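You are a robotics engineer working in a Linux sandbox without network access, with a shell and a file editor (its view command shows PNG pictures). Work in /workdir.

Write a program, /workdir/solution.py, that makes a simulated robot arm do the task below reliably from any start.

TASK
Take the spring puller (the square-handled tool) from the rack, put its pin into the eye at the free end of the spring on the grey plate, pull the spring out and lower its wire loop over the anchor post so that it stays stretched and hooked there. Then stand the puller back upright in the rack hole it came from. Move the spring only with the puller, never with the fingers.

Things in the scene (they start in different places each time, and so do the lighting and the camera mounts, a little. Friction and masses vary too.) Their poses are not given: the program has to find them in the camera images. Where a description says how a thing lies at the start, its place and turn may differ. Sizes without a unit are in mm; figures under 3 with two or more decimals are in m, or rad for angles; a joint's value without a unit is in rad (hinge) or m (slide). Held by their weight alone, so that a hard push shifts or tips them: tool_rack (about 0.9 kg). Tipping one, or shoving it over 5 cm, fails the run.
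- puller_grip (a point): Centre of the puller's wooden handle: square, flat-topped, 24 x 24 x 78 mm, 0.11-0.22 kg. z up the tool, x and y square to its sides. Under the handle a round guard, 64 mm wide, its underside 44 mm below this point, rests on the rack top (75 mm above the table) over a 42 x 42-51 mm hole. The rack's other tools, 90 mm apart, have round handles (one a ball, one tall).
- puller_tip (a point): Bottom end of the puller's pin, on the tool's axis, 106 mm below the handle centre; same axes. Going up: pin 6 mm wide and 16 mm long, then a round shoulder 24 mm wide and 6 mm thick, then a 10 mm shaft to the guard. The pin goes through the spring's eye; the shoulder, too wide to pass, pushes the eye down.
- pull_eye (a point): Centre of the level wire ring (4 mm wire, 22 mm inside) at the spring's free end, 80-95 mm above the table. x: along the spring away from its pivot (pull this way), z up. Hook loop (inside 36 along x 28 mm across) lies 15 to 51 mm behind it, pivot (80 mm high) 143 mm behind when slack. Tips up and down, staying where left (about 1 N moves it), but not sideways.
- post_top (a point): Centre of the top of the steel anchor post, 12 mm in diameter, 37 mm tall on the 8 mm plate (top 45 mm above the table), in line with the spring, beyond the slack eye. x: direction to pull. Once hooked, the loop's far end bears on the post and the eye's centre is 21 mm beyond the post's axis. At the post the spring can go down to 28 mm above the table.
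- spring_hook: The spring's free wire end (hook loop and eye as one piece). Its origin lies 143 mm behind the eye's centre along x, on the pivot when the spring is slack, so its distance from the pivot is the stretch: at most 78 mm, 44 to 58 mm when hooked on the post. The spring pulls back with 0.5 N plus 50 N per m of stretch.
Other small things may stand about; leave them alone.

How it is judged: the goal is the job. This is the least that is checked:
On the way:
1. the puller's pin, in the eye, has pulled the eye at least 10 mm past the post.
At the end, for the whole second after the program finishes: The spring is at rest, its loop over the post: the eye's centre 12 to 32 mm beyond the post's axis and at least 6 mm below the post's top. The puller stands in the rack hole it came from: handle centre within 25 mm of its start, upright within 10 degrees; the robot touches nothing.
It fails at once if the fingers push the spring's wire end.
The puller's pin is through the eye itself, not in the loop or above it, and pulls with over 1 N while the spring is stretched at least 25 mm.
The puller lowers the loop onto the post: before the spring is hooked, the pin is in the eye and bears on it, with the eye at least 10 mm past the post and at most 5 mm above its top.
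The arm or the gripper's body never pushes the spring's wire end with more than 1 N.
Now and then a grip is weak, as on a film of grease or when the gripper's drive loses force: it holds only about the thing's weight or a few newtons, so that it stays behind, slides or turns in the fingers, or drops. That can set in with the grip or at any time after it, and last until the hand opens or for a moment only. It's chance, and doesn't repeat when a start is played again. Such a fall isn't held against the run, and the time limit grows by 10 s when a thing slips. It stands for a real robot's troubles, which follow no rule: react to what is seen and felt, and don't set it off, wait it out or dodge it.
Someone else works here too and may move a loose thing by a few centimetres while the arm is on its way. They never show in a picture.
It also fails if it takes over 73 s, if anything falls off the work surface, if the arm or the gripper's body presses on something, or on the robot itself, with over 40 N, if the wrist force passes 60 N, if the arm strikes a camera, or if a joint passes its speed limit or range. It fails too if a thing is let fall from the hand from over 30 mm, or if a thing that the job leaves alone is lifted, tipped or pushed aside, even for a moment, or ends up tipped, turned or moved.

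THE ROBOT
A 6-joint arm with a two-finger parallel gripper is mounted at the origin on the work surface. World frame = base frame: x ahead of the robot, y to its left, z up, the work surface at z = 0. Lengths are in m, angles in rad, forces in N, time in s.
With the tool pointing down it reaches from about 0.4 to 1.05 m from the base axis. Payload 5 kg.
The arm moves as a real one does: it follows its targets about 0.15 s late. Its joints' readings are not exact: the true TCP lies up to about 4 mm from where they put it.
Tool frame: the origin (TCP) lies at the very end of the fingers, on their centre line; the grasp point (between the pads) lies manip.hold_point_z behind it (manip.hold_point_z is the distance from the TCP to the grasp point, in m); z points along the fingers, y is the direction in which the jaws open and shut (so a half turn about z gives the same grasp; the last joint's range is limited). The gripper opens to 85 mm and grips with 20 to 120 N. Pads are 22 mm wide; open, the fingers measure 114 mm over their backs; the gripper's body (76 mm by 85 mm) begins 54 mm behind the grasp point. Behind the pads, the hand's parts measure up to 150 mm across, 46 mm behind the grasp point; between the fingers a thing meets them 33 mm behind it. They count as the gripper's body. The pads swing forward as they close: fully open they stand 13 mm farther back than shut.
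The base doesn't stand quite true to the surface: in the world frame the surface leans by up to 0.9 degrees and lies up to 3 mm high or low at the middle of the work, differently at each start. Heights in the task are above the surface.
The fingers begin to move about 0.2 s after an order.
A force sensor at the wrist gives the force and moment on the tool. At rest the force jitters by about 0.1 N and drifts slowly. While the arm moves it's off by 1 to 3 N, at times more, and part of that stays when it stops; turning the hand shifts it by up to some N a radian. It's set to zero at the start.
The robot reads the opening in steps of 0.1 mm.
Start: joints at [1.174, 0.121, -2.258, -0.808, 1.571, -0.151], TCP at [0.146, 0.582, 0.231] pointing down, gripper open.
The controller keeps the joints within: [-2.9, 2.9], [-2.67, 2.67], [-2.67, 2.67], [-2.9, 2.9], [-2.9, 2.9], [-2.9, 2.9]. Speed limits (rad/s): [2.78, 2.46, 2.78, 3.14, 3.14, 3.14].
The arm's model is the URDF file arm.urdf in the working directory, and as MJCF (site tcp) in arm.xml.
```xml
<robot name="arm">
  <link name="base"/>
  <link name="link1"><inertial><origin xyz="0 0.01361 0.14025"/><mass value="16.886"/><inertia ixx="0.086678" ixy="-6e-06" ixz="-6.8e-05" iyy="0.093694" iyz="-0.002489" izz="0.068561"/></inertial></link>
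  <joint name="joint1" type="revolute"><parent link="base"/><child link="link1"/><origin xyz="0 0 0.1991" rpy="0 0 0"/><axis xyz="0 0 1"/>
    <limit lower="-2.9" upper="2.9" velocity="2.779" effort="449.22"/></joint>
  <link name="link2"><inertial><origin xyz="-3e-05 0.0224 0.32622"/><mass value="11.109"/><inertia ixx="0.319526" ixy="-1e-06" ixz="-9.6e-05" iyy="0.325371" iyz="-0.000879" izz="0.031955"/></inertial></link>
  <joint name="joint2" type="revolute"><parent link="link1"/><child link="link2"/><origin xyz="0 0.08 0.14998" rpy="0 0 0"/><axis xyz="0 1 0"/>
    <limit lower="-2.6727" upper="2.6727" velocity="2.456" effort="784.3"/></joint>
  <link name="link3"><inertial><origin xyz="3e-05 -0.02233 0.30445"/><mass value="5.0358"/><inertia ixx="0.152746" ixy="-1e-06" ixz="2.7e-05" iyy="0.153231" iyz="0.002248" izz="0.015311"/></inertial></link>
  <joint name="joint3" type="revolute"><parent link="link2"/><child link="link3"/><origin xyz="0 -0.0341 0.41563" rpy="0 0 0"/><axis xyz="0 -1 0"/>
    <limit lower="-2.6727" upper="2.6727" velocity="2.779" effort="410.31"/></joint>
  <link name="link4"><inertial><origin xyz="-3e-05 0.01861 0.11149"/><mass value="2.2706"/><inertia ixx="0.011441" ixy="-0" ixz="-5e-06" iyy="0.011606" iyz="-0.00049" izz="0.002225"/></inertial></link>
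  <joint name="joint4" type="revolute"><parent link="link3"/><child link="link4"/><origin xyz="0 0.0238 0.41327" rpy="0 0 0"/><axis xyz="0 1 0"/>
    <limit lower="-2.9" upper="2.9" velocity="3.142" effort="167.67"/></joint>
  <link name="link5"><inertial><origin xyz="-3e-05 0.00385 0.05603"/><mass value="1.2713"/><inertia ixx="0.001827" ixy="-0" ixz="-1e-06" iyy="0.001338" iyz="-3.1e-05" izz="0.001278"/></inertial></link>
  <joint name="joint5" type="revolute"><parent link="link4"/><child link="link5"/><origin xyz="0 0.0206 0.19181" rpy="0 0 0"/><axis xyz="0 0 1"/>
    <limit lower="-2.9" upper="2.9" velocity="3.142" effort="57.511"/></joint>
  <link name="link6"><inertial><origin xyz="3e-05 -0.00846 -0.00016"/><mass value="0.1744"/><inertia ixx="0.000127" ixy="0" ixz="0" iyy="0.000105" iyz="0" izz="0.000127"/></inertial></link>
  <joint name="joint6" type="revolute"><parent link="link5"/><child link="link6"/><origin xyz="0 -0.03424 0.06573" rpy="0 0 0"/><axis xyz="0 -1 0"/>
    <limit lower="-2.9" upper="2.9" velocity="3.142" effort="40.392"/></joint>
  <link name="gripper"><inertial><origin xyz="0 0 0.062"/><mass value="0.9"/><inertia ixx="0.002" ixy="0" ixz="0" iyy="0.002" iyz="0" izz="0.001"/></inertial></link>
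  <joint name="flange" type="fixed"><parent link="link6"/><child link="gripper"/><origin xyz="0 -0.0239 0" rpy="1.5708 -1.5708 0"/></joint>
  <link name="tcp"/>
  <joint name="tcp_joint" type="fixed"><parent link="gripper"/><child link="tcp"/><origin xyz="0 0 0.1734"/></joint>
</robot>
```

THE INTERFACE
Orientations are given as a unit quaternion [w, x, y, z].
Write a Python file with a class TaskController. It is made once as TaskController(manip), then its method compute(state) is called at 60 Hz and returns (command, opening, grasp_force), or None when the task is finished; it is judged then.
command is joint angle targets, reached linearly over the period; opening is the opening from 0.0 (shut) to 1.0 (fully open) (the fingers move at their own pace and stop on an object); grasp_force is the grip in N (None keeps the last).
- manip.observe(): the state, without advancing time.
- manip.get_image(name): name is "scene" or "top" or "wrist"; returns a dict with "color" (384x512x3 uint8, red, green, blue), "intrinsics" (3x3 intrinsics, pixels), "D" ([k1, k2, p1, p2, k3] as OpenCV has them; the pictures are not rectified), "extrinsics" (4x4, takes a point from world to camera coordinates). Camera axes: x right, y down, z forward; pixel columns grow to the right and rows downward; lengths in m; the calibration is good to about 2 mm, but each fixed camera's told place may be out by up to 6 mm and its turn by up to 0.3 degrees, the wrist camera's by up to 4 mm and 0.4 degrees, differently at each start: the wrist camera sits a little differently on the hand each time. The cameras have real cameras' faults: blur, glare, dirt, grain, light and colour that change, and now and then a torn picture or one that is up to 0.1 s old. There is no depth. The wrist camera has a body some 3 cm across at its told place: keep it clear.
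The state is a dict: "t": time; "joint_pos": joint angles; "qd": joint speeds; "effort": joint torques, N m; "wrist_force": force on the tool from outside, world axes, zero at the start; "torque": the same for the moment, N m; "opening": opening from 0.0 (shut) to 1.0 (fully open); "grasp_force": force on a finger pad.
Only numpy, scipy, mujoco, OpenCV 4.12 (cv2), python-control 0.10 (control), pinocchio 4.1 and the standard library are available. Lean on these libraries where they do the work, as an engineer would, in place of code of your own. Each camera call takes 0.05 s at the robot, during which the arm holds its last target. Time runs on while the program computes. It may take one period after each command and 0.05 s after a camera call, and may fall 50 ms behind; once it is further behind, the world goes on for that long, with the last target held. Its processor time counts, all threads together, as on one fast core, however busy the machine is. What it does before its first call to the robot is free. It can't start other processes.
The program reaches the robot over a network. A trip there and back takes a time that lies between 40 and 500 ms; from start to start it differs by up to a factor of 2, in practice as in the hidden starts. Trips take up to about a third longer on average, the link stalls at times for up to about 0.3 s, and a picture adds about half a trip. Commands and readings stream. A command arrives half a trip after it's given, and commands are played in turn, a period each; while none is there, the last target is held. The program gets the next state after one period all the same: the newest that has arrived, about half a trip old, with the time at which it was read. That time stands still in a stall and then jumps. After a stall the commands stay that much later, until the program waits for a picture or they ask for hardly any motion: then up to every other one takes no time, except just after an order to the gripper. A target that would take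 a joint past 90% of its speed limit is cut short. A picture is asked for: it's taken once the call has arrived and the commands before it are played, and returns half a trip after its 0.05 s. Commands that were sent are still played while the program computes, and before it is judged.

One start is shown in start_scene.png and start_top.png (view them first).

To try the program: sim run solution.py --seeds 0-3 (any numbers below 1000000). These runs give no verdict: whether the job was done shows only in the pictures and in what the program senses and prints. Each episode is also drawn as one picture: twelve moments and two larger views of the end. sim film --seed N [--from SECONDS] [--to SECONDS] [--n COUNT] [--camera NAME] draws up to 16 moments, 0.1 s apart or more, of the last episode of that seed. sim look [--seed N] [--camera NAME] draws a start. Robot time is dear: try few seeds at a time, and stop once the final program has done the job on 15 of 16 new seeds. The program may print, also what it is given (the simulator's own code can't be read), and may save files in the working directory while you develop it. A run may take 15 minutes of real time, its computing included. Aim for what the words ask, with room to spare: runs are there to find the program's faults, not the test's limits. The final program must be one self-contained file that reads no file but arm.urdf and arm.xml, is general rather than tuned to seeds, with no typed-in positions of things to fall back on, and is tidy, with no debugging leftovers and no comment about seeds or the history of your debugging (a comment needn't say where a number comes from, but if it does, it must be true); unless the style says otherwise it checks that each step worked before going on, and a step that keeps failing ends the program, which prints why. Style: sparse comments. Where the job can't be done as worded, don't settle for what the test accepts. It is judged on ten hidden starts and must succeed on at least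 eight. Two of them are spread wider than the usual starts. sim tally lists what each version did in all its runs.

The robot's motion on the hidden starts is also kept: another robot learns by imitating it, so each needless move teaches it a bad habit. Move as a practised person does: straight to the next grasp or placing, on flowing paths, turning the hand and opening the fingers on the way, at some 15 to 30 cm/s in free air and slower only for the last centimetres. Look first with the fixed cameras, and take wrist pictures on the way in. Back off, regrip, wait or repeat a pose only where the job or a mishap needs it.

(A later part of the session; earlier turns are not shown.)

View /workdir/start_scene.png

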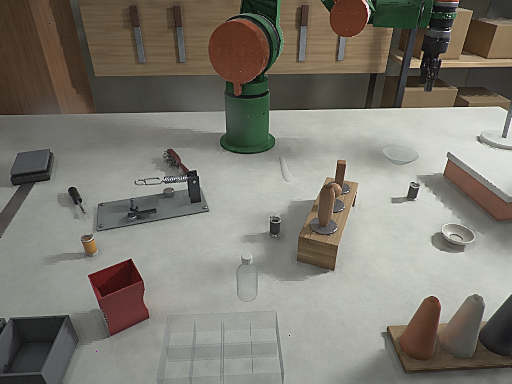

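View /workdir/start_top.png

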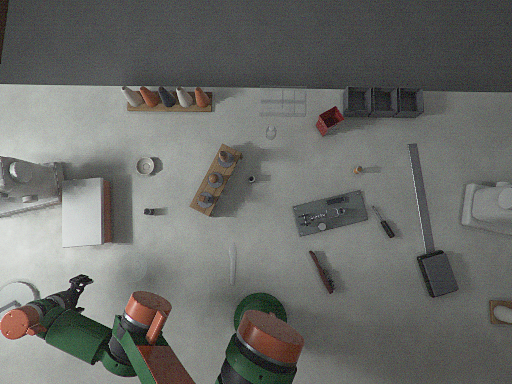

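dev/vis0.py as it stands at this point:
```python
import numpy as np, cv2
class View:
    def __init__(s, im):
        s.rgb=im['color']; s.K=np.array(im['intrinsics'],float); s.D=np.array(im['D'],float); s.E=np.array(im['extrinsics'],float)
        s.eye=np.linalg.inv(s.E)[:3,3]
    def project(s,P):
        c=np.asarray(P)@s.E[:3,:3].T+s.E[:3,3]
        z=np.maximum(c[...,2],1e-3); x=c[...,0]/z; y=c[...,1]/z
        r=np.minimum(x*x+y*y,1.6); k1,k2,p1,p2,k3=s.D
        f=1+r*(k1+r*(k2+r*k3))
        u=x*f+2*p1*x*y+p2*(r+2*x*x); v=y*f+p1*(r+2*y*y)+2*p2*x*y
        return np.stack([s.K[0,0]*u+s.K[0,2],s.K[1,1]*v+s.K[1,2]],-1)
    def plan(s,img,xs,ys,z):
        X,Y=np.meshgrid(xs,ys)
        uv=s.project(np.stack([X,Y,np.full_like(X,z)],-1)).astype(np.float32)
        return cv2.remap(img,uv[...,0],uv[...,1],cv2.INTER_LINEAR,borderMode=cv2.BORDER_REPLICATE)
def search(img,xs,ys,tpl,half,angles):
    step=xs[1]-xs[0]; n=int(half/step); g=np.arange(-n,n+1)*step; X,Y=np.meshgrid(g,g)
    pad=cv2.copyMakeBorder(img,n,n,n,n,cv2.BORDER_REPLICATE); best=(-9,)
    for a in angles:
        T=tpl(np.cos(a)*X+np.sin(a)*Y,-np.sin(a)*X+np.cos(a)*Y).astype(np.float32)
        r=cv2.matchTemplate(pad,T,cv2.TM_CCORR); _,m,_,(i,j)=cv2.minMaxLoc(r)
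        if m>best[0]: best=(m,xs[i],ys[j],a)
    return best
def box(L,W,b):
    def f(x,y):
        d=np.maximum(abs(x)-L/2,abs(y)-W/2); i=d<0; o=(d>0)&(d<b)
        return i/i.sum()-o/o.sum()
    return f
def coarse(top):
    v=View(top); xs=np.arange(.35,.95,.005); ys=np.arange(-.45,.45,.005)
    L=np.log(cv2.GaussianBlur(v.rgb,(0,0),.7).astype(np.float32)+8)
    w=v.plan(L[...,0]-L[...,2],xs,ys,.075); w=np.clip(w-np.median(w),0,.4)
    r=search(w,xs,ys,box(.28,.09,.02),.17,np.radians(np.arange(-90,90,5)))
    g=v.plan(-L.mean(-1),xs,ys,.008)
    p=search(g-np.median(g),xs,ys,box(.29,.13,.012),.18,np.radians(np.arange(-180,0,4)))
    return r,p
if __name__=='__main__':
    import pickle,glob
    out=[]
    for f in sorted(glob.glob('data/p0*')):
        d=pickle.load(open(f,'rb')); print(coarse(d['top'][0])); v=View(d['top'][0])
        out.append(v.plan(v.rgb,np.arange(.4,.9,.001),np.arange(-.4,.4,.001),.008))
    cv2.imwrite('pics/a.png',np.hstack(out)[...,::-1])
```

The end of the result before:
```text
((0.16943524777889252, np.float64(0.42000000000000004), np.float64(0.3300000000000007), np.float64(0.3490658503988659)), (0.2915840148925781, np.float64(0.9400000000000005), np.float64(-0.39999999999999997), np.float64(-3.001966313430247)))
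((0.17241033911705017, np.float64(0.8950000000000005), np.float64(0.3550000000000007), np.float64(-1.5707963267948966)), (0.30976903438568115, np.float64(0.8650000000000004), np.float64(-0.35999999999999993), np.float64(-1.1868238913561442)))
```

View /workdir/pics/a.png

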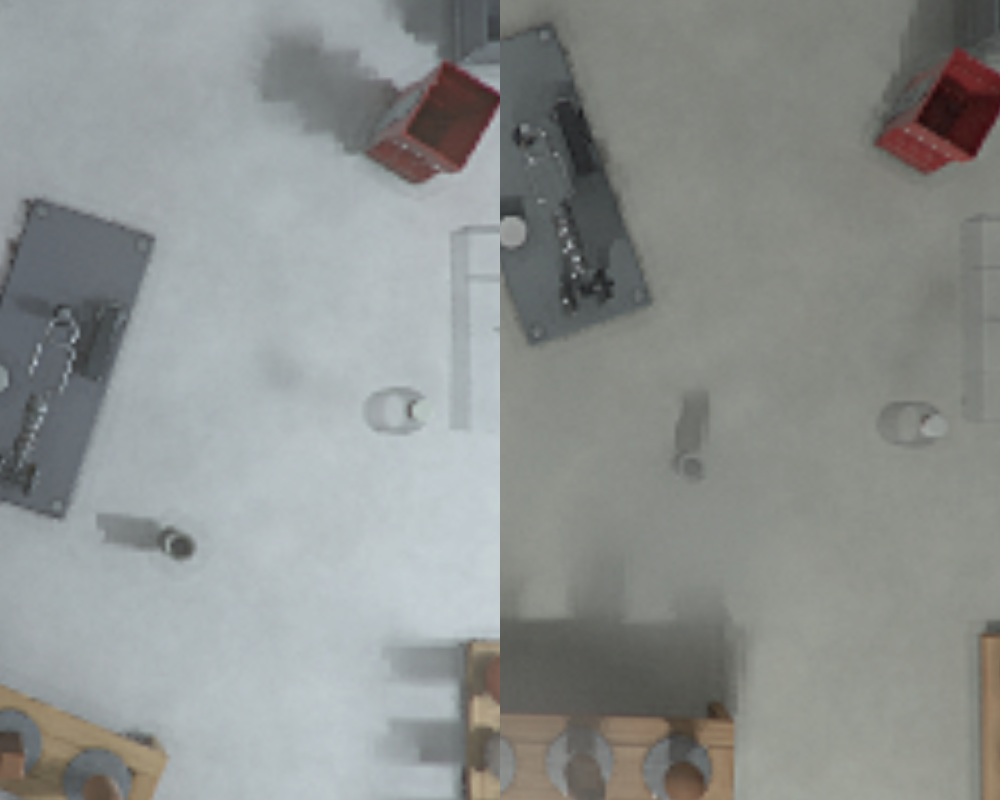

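```bash
cd /workdir; sed -i 's/xs=np.arange(.35,.95,.005); ys=np.arange(-.45,.45,.005)/xs=np.arange(.25,.75,.005); ys=np.arange(-.45,.5,.005)/; s/np.arange(.4,.9,.001),np.arange(-.4,.4,.001)/np.arange(.2,.8,.001),np.arange(-.45,.55,.001)/' dev/vis0.py; python dev/vis0.py
```

View /workdir/pics/a.png

```text
((0.20412448048591614, np.float64(0.41000000000000014), np.float64(0.3250000000000007), np.float64(0.4363323129985824)), (0.285311222076416, np.float64(0.4450000000000002), np.float64(-0.03999999999999965), np.float64(-1.2566370614359172)))
((0.09417061507701874, np.float64(0.5150000000000002), np.float64(0.3450000000000007), np.float64(0.08726646259971647)), (0.24446609616279602, np.float64(0.4500000000000002), np.float64(-0.1999999999999998), np.float64(-1.8849555921538759)))
```

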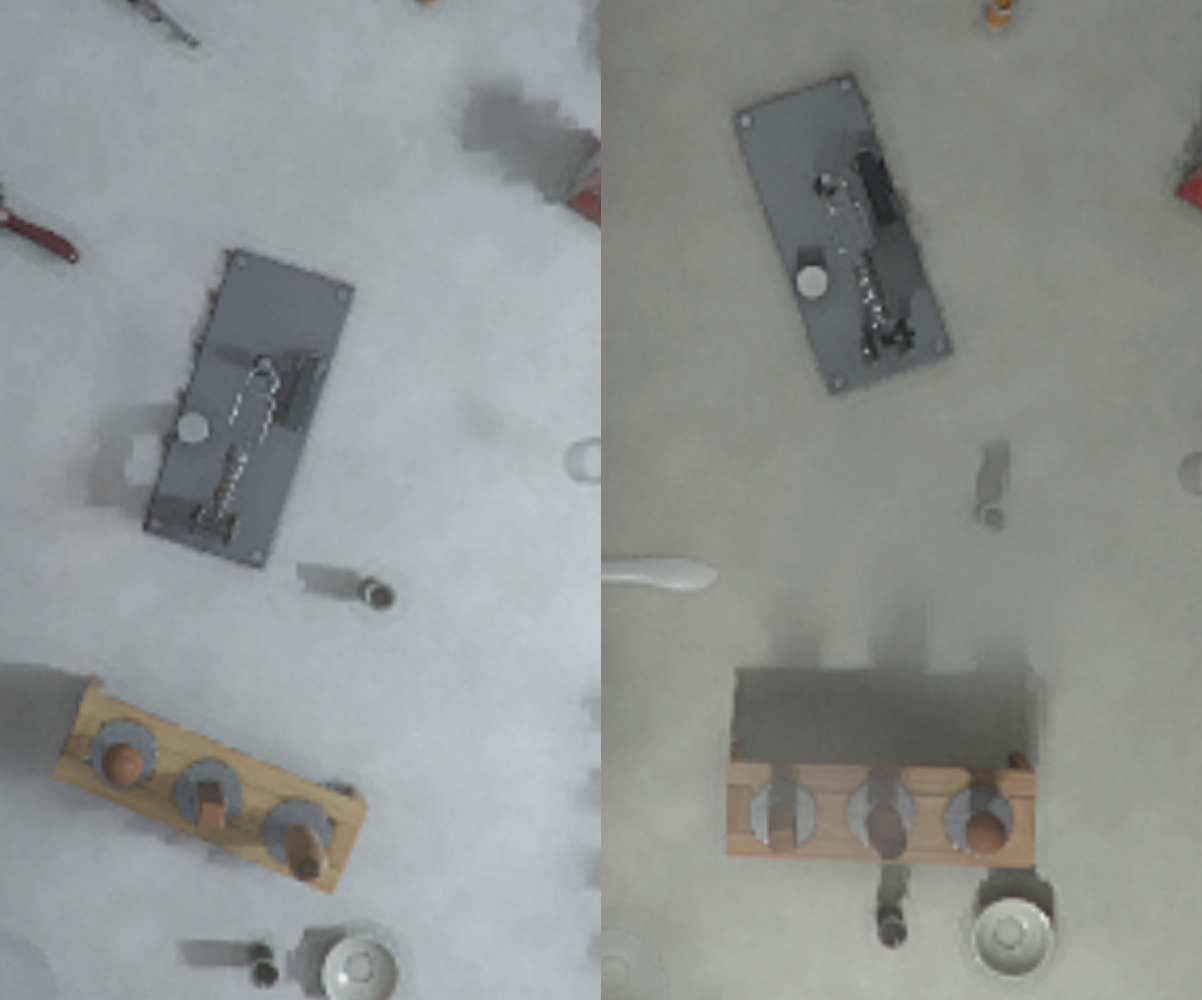

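```bash
cd /workdir; cat > dev/mk1.sh <<'E'
sed '/^if __name__/,$d' dev/vis0.py | sed 's/box(.28,.09,.02)/box(.29,.09,.02)/; s/xs=np.arange(.25,.75,.005)/xs=np.arange(.3,.7,.005)/' > dev/probe1.py
cat >> dev/probe1.py <<'F'
import mujoco, pickle, time
from scipy.spatial.transform import Rotation as Rot
M=mujoco.MjModel.from_xml_path('arm.xml'); Dt=mujoco.MjData(M)
def fk(q):
    Dt.qpos[:]=q; mujoco.mj_kinematics(M,Dt); return Dt.site_xpos[0].copy(),Dt.site_xmat[0].reshape(3,3).copy()
def down(a): return np.array([[np.cos(a),np.sin(a),0],[np.sin(a),-np.cos(a),0],[0,0,-1]])
def ik(q,p,R):
    q=q.copy(); J=np.zeros((6,6))
    for _ in range(3):
        a,B=fk(q); mujoco.mj_comPos(M,Dt); mujoco.mj_jacSite(M,Dt,J[:3],J[3:],0)
        q+=np.linalg.solve(J,np.r_[p-a,cv2.Rodrigues(R@B.T)[0].ravel()])
    return q
class TaskController:
    def __init__(s,m): s.m=m; s.g=s.run(); s.o=1.; s.log=[]; s.pics=[]
    def compute(s,st):
        s.st=st
        try: next(s.g)
        except StopIteration:
            pickle.dump(dict(pics=s.pics,log=s.log),open(f'/workdir/data/p1_{time.time():.2f}.pkl','wb')); return None
        s.log.append((st,s.q.copy())); return s.q,s.o,60.
    def go(s,p,a):
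        p=np.array(p); p0,a0=s.p,s.a; n=int(60*max(.7,np.linalg.norm(p-p0)/.18,abs(a-a0)/1.))
        for i in range(1,n+19):
            u=min(i/n,1); u=u**3*(10-15*u+6*u*u); s.p=p0+u*(p-p0); s.a=a0+u*(a-a0); s.q=ik(s.q,s.p,down(s.a)); yield
    def pic(s,n,tag):
        im=s.m.get_image(n); s.pics.append((tag,n,im,s.q.copy())); return im
    def run(s):
        s.q=np.array(s.st['joint_pos']); s.p,R=fk(s.q); s.a=np.arctan2(R[1,0],R[0,0])
        r,p=coarse(s.pic('top','start')); s.pic('scene','start'); print(r,p)
        c=np.array(r[1:3]); a=r[3]; u=np.array([np.cos(a),np.sin(a)])
        yield from s.go([*(c+.0*u),.29],a); s.pic('wrist','r0')
        yield from s.go([*(c+.09*u),.235],a); s.pic('wrist','r1')
        yield from s.go([*(c),.235],a); s.pic('wrist','r2')
        s.o=.28
        c=np.array(p[1:3]); a=p[3]+np.pi/2; u=np.array([np.cos(a),np.sin(a)])
        yield from s.go([*(c-.03*u),.27],a); s.pic('wrist','p0')
        yield from s.go([*(c-.04*u),.21],a); s.pic('wrist','p1')
        yield from s.go([*(c-.06*u),.14],a); s.pic('wrist','p2')
F
E
bash dev/mk1.sh; sim run dev/probe1.py --seeds 0-3
cat > dev/b.py <<'E'
import pickle,glob,numpy as np,cv2,sys
for i,f in enumerate(sorted(glob.glob('data/p1*'))):
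    d=pickle.load(open(f,'rb')); w=[p[2]['color'] for p in d['pics'] if p[1]=='wrist']
    cv2.imwrite(f'pics/w{i}.png',np.vstack([np.hstack(w[:3]),np.hstack(w[3:])])[...,::-1])
E
python dev/b.py
```

View /workdir/pics/w0.png

View /workdir/pics/w1.png

View /workdir/pics/w2.png

View /workdir/pics/w3.png

```text
seed 0: ran (13.86 s)
  peaks (forces smoothed over 0.04 s; joint_speed as a share of its limit): {'wrist_N': 1.85, 'joint_speed': 0.31}
  printed:
    (0.1079278364777565, np.float64(0.47500000000000014), np.float64(0.3400000000000007), np.float64(0.08726646259971647)) (0.24446380138397217, np.float64(0.4500000000000001), np.float64(-0.1999999999999998), np.float64(-1.8849555921538759))
seed 1: ran (12.9 s)
  peaks (forces smoothed over 0.04 s; joint_speed as a share of its limit): {'wrist_N': 2.13, 'joint_speed': 0.36}
  printed:
    (0.17909473180770874, np.float64(0.4150000000000001), np.float64(0.3250000000000007), np.float64(0.4363323129985824)) (0.2853689193725586, np.float64(0.4450000000000001), np.float64(-0.03999999999999965), np.float64(-1.2566370614359172))
seed 2: ran (13.5 s)
  peaks (forces smoothed over 0.04 s; joint_speed as a share of its limit): {'wrist_N': 1.36, 'joint_speed': 0.27}
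  printed:
    (0.22332452237606049, np.float64(0.5200000000000002), np.float64(0.30000000000000066), np.float64(-0.08726646259971647)) (0.345380961894989, np.float64(0.5850000000000002), np.float64(-0.18999999999999978), np.float64(-1.8849555921538759))
seed 3: ran (13.96 s)
  peaks (forces smoothed over 0.04 s; joint_speed as a share of its limit): {'wrist_N': 1.19, 'joint_speed': 0.28}
  printed:
    (0.15367427468299866, np.float64(0.5650000000000002), np.float64(0.2450000000000006), np.float64(0.4363323129985824)) (0.29688942432403564, np.float64(0.48500000000000015), np.float64(-0.19499999999999978), np.float64(-1.53588974175501))
seed 0 drawn, picture: /workdir/pics/film_6_0.png
seed 1 drawn, picture: /workdir/pics/film_6_1.png
seed 2 drawn, picture: /workdir/pics/film_6_2.png
seed 3 drawn, picture: /workdir/pics/film_6_3.png
4 run
```

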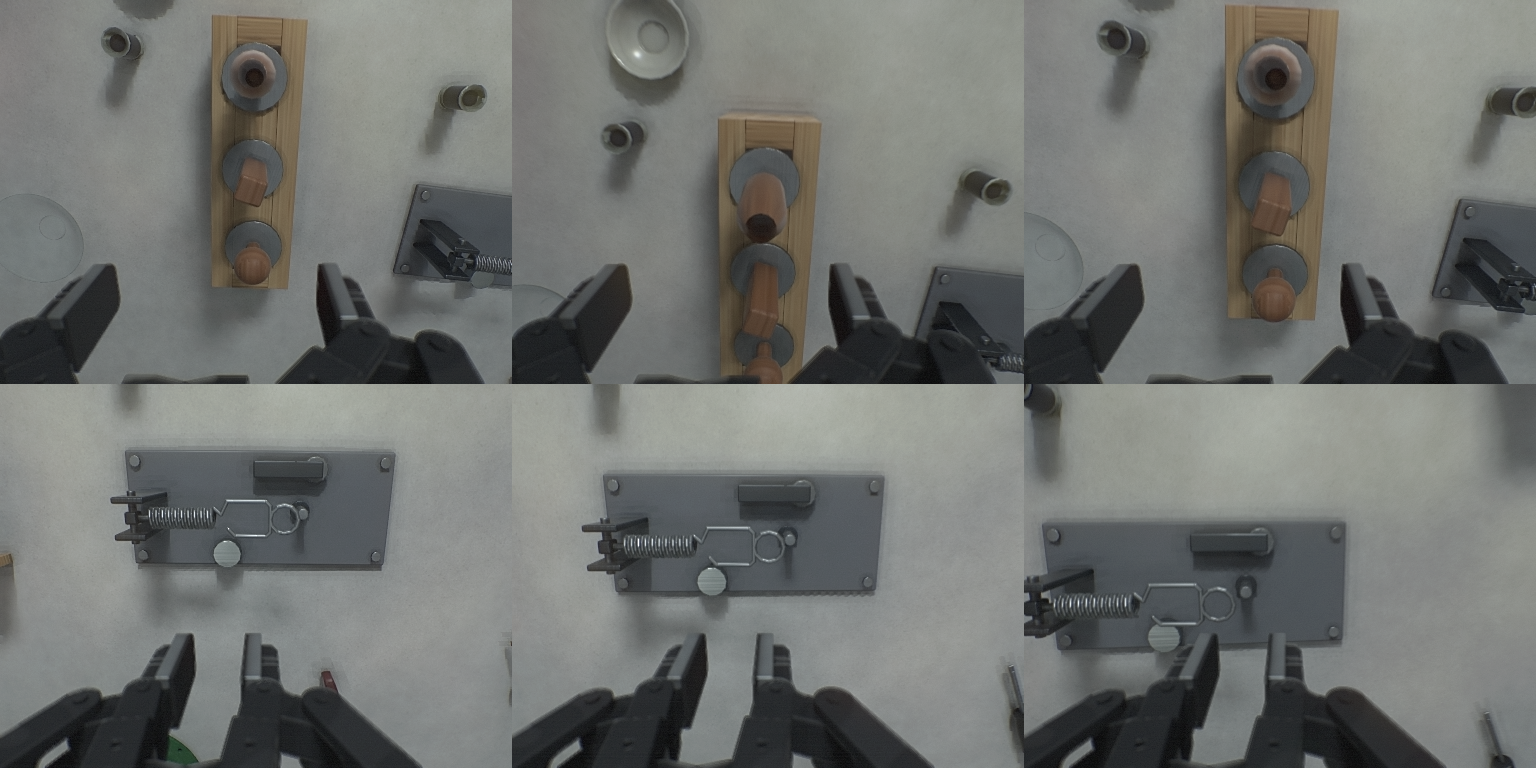

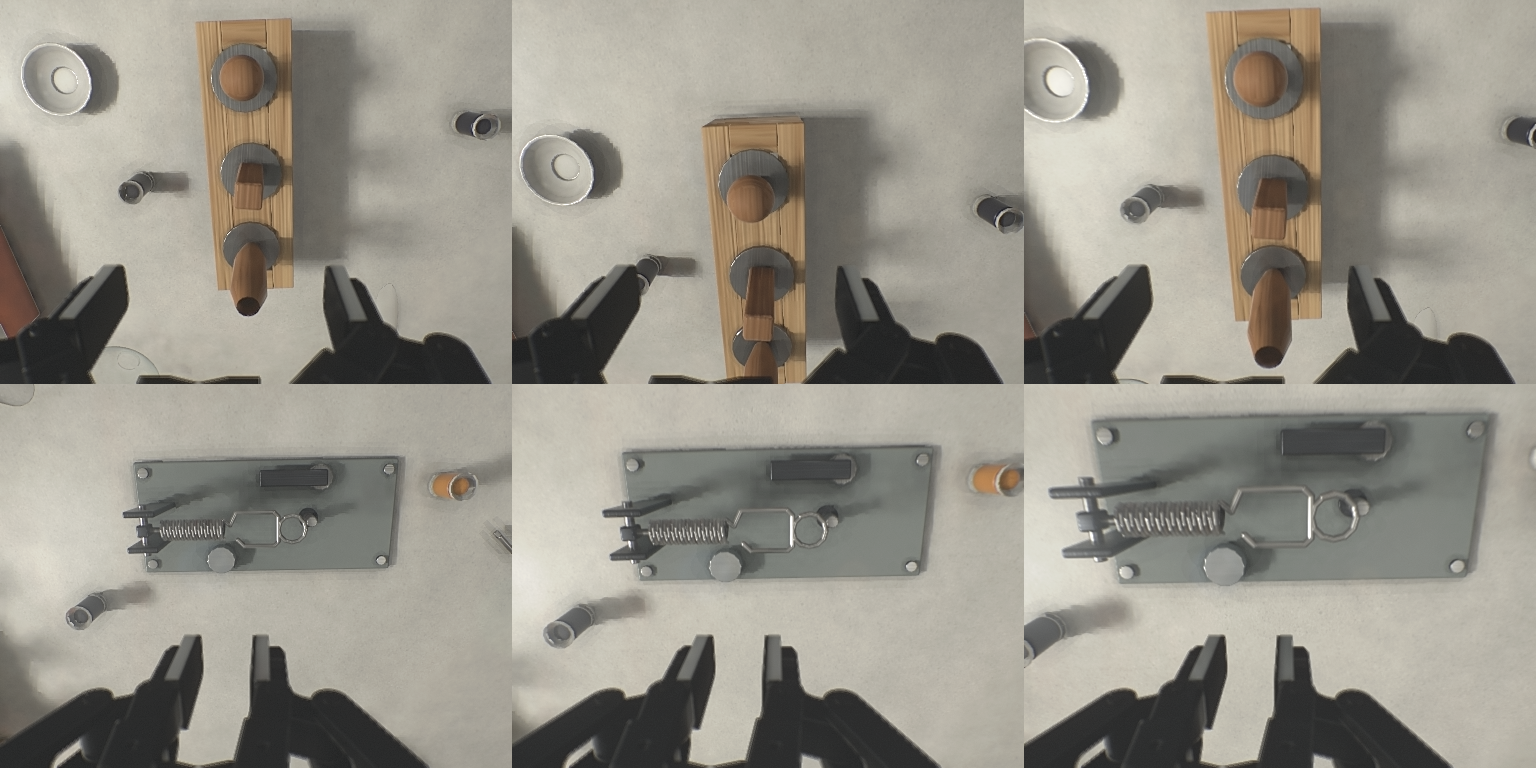

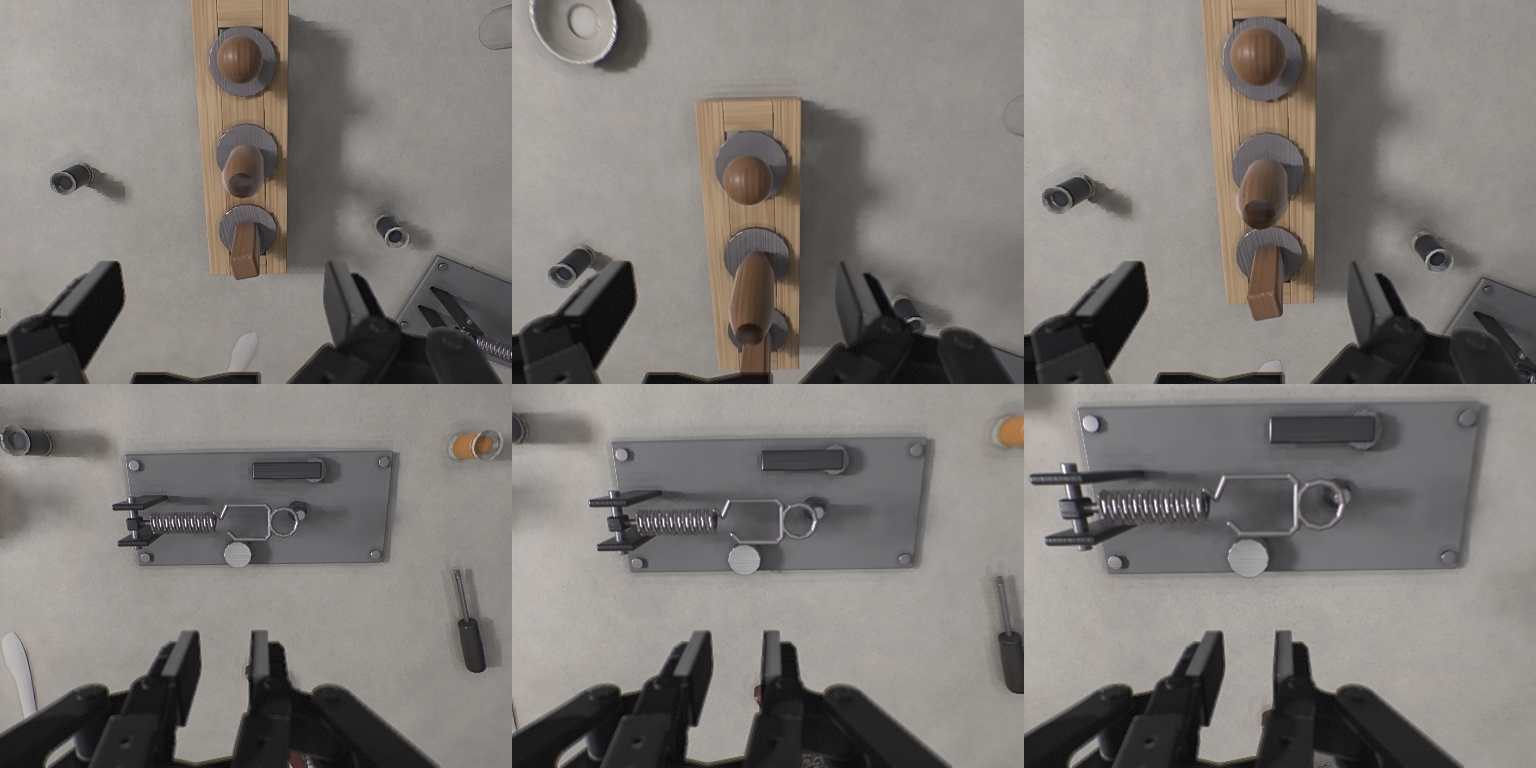

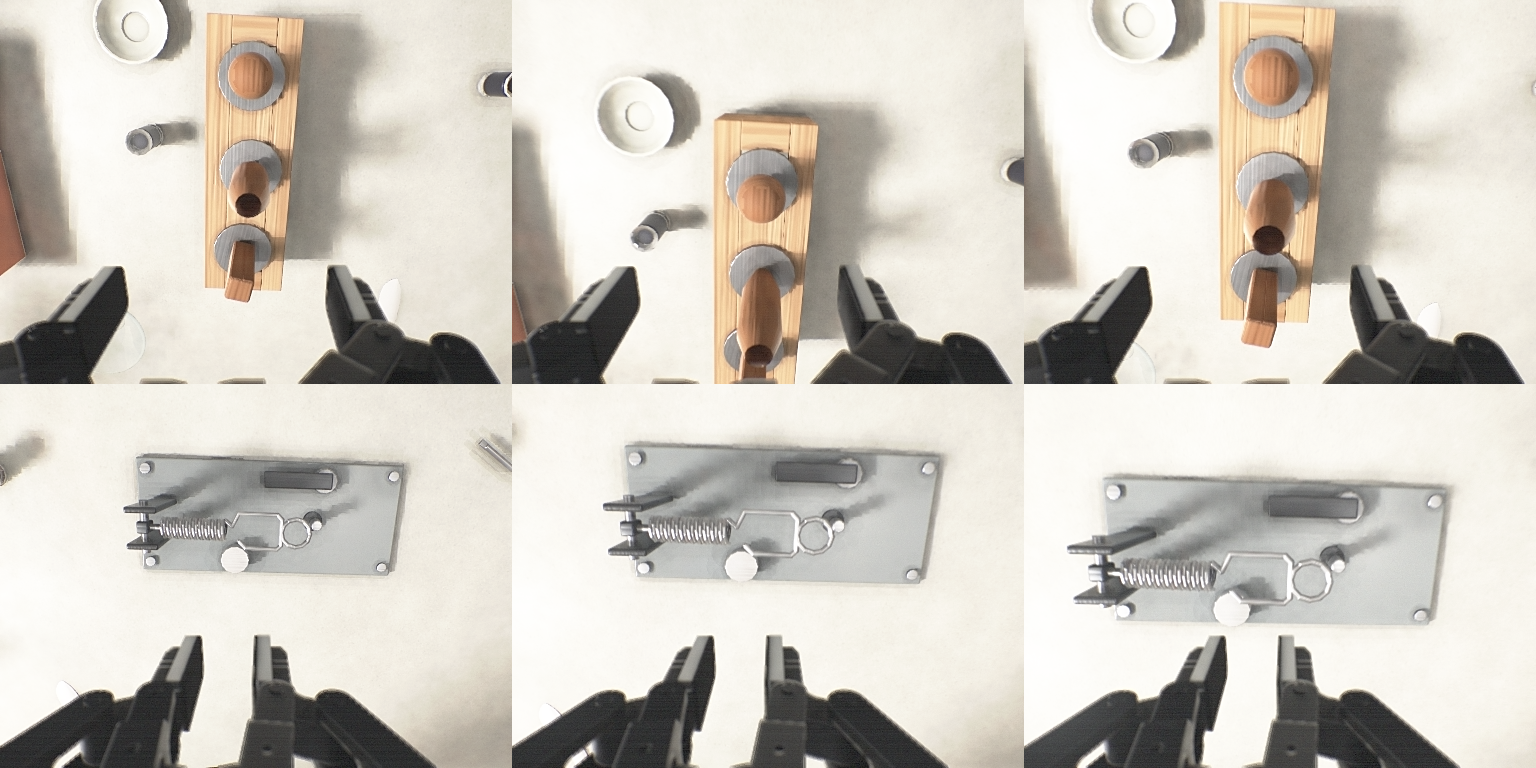

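```bash
cd /workdir; cat > dev/c.py <<'E'
import pickle,glob,numpy as np,cv2,sys
sys.path.insert(0,'dev'); from vis0 import *
from scipy.optimize import least_squares
# hand-picked pixels in last plate view: screws TL,TR,BR,BL ; eye ; post top ; pivot
pk={0:[(1052,534),(1335,533),(1333,633),(1064,640)],1:[(1104,437),(1476,429),(1458,566),(1126,572)],2:[(1090,424),(1467,417),(1449,557),(1114,563)],3:[(1113,492),(1436,501),(1420,615),(1123,610)]}
rows=[]
for i,f in enumerate(sorted(glob.glob('data/p1*'))):
    d=pickle.load(open(f,'rb')); v=View([p[2] for p in d['pics'] if p[0]=='p2'][0])
    uv=np.array(pk[i],float)-[1024,384]
    n=cv2.undistortPoints(uv[:,None],v.K,v.D)[:,0]; r=np.c_[n,np.ones(4)]@v.E[:3,:3]
    P=v.eye+r*((.011-v.eye[2])/r[:,2])[:,None]
    print([round(np.linalg.norm(P[a]-P[(a+1)%4])*1e3,1) for a in range(4)])
    c=P.mean(0); u=P[1]+P[2]-P[0]-P[3]; u/=np.linalg.norm(u); w=np.cross([0,0,1],u); row=[]
    for z,x0,x1 in ((.008,-.16,.16),(.08,-.16,.06)):
        X,Y=np.meshgrid(np.arange(x0,x1,1/3000),np.arange(.075,-.075,-1/3000))
        Q=c+X[...,None]*u+Y[...,None]*w; Q[...,2]=z
        m=v.project(Q).astype(np.float32); im=cv2.remap(v.rgb,m[...,0],m[...,1],cv2.INTER_CUBIC); row.append(im)
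    rows.append(np.hstack(row))
cv2.imwrite('pics/a.png',np.vstack(rows)[...,::-1]); print(np.vstack(rows).shape)
E
python dev/c.py
```

View /workdir/pics/a.png

```text
[np.float64(276.7), np.float64(108.1), np.float64(279.0), np.float64(107.5)]
[np.float64(274.2), np.float64(104.6), np.float64(274.5), np.float64(104.5)]
[np.float64(275.8), np.float64(105.3), np.float64(275.4), np.float64(105.8)]
[np.float64(279.5), np.float64(105.9), np.float64(278.8), np.float64(106.7)]
(1800, 1620, 3)
```

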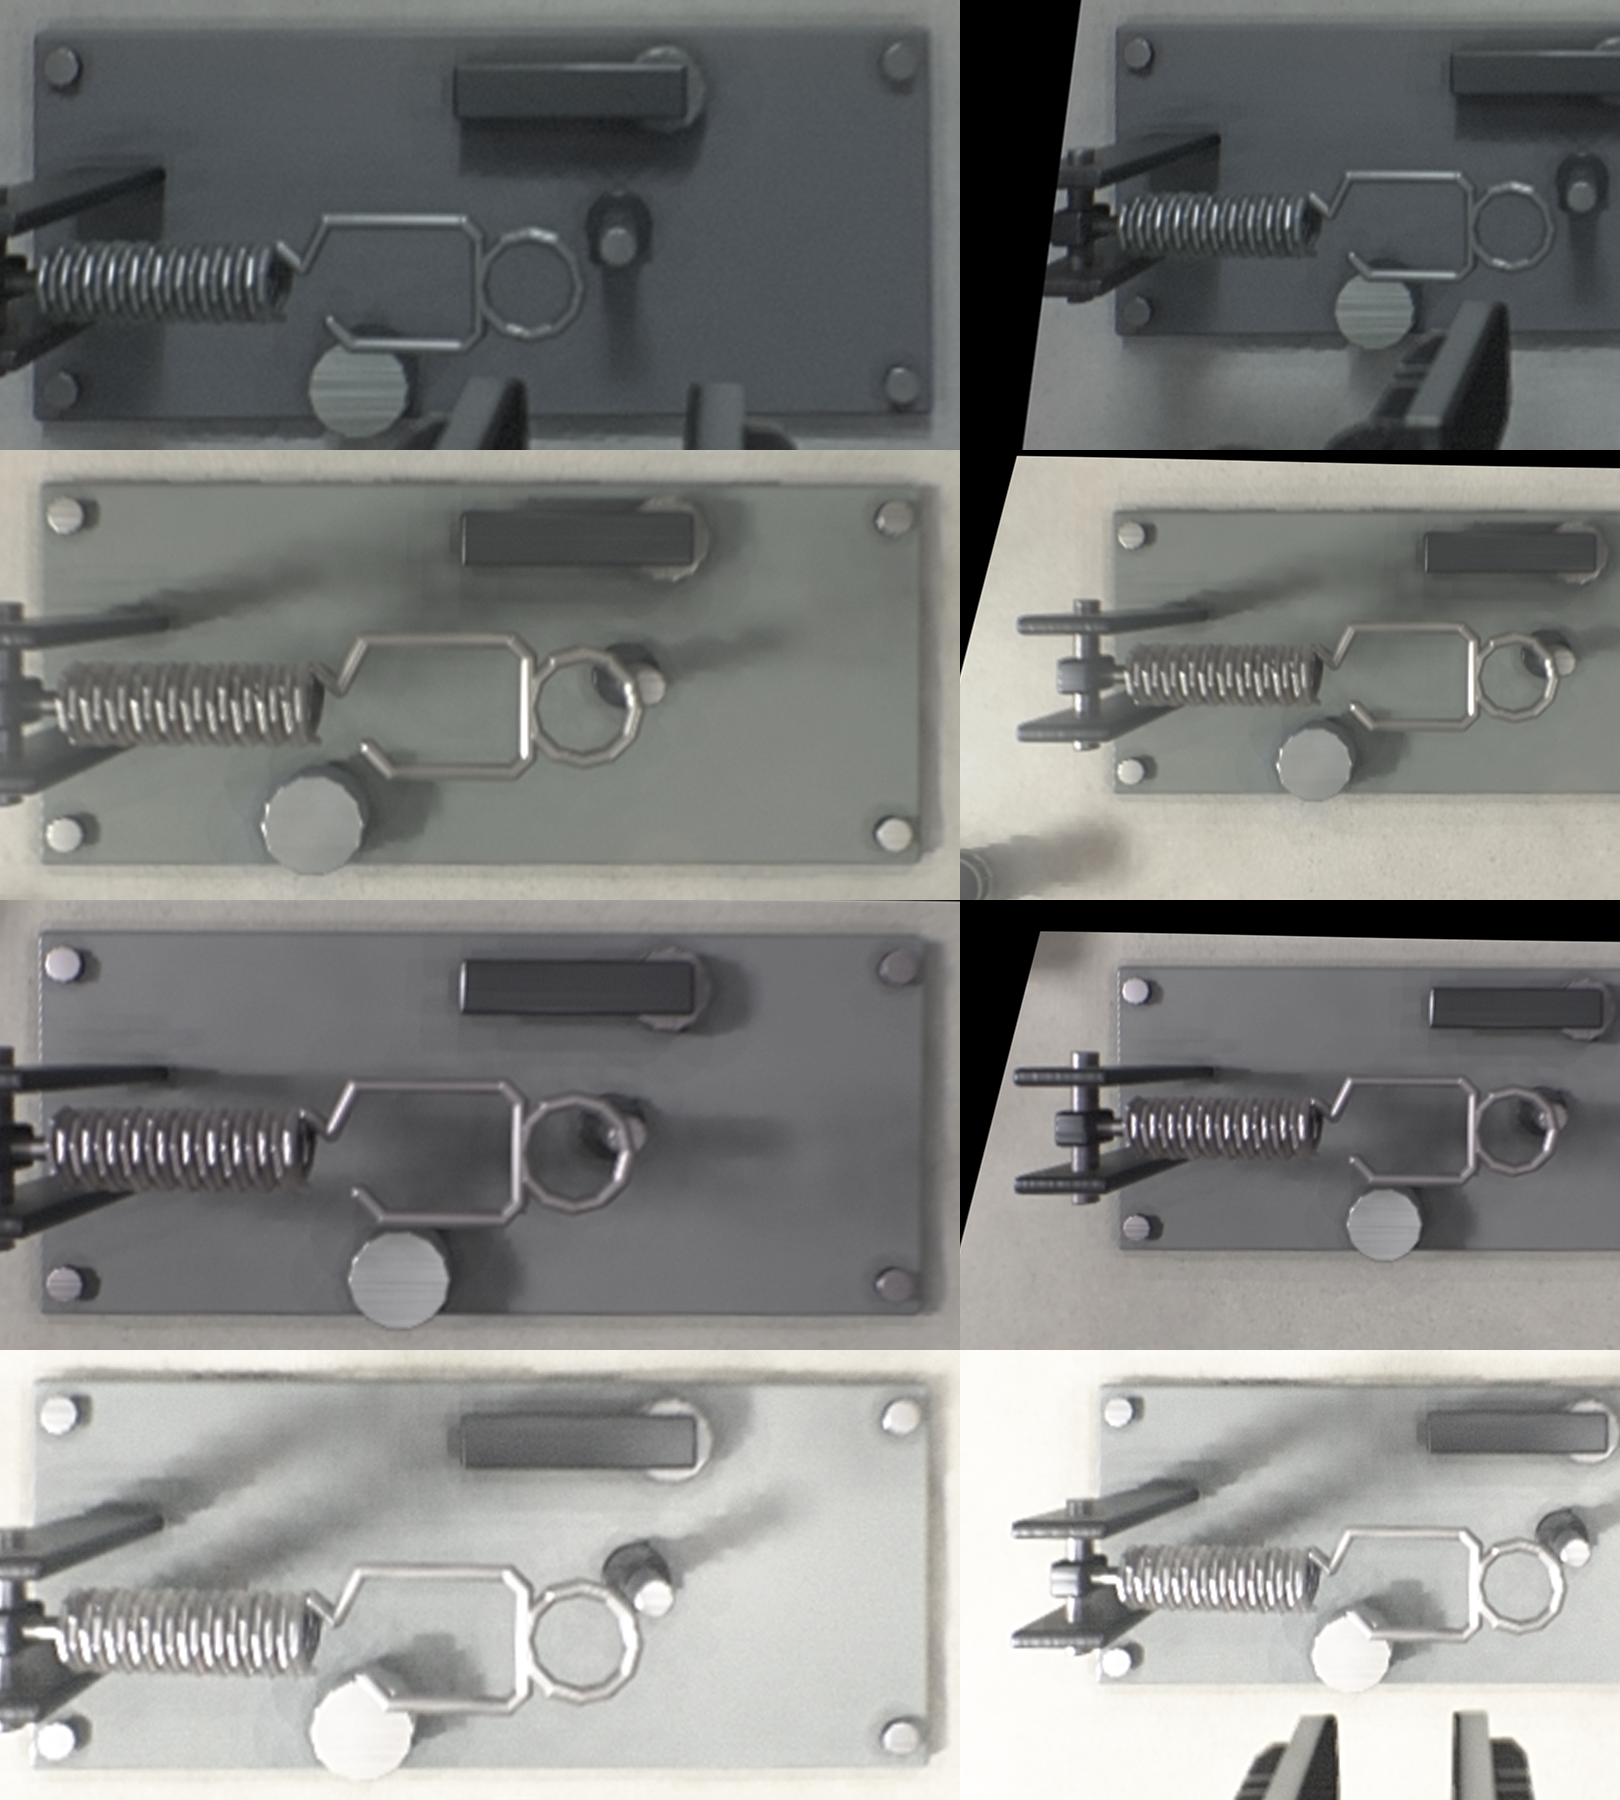

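```bash
cd /workdir; cat > dev/d.py <<'E'
import pickle,glob,numpy as np,cv2,sys
sys.path.insert(0,'dev'); from vis0 import *
rows=[];side=[]
for i,f in enumerate(sorted(glob.glob('data/p1*'))):
    d=pickle.load(open(f,'rb')); V={(p[0],p[1]):View(p[2]) for p in d['pics']}
    v=V['r0','wrist']; xs=np.arange(.25,.8,.002); ys=np.arange(.1,.5,.002)
    L=np.log(v.rgb.astype(np.float32)+8); w=v.plan(L[...,0]-L[...,2],xs,ys,.075); w=np.clip(w-np.median(w),0,.3)
    r=search(w,xs,ys,box(.29,.086,.02),.17,np.radians(np.arange(-40,40,1))); print(r)
    c=np.array([r[1],r[2],0]); u=np.array([np.cos(r[3]),np.sin(r[3]),0]); w=np.cross([0,0,1],u)
    X,Y=np.meshgrid(np.arange(-.17,.17,1/2500),np.arange(.06,-.06,-1/2500))
    Q=c+X[...,None]*u+Y[...,None]*w; Q[...,2]=.075
    m=v.project(Q).astype(np.float32); a=cv2.remap(v.rgb,m[...,0],m[...,1],cv2.INTER_CUBIC)
    v=V['start','scene']; p=v.project(c+[0,0,.1]); dist=((c+[0,0,.14])@v.E[:3,:3].T+v.E[:3,3])[2]; print(dist)
    b=cv2.resize(v.rgb[int(p[1])-50:int(p[1])+50,int(p[0])-60:int(p[0])+60],None,fx=6,fy=6,interpolation=cv2.INTER_CUBIC)
    for s in (-1,0,1):
        for z in (.08,.12,.14,.16,.18,.2):
            q=(v.project(c+s*.09*u+[0,0,z])-[int(p[0])-60,int(p[1])-50]+.5)*6
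            cv2.circle(b,tuple(q.astype(int)),2,(0,255,0),-1)
    rows.append(a); side.append(b)
cv2.imwrite('pics/a.png',np.vstack(rows)[...,::-1]); cv2.imwrite('pics/b.png',np.vstack([np.hstack(side[:2]),np.hstack(side[2:])])[...,::-1])
E
python dev/d.py
```

View /workdir/pics/a.png

View /workdir/pics/b.png

```text
(0.1838807314634323, np.float64(0.41200000000000014), np.float64(0.31600000000000017), np.float64(0.4014257279586958))
1.0211714640127685
(0.18540140986442566, np.float64(0.5100000000000002), np.float64(0.29800000000000015), np.float64(-0.05235987755982989))
0.9444354165346851
(0.18436896800994873, np.float64(0.7240000000000004), np.float64(0.3220000000000002), np.float64(0.4188790204786391))
0.7722999460422965
(0.1618177592754364, np.float64(0.4680000000000002), np.float64(0.3400000000000002), np.float64(0.03490658503988659))
0.9820606233787865
```

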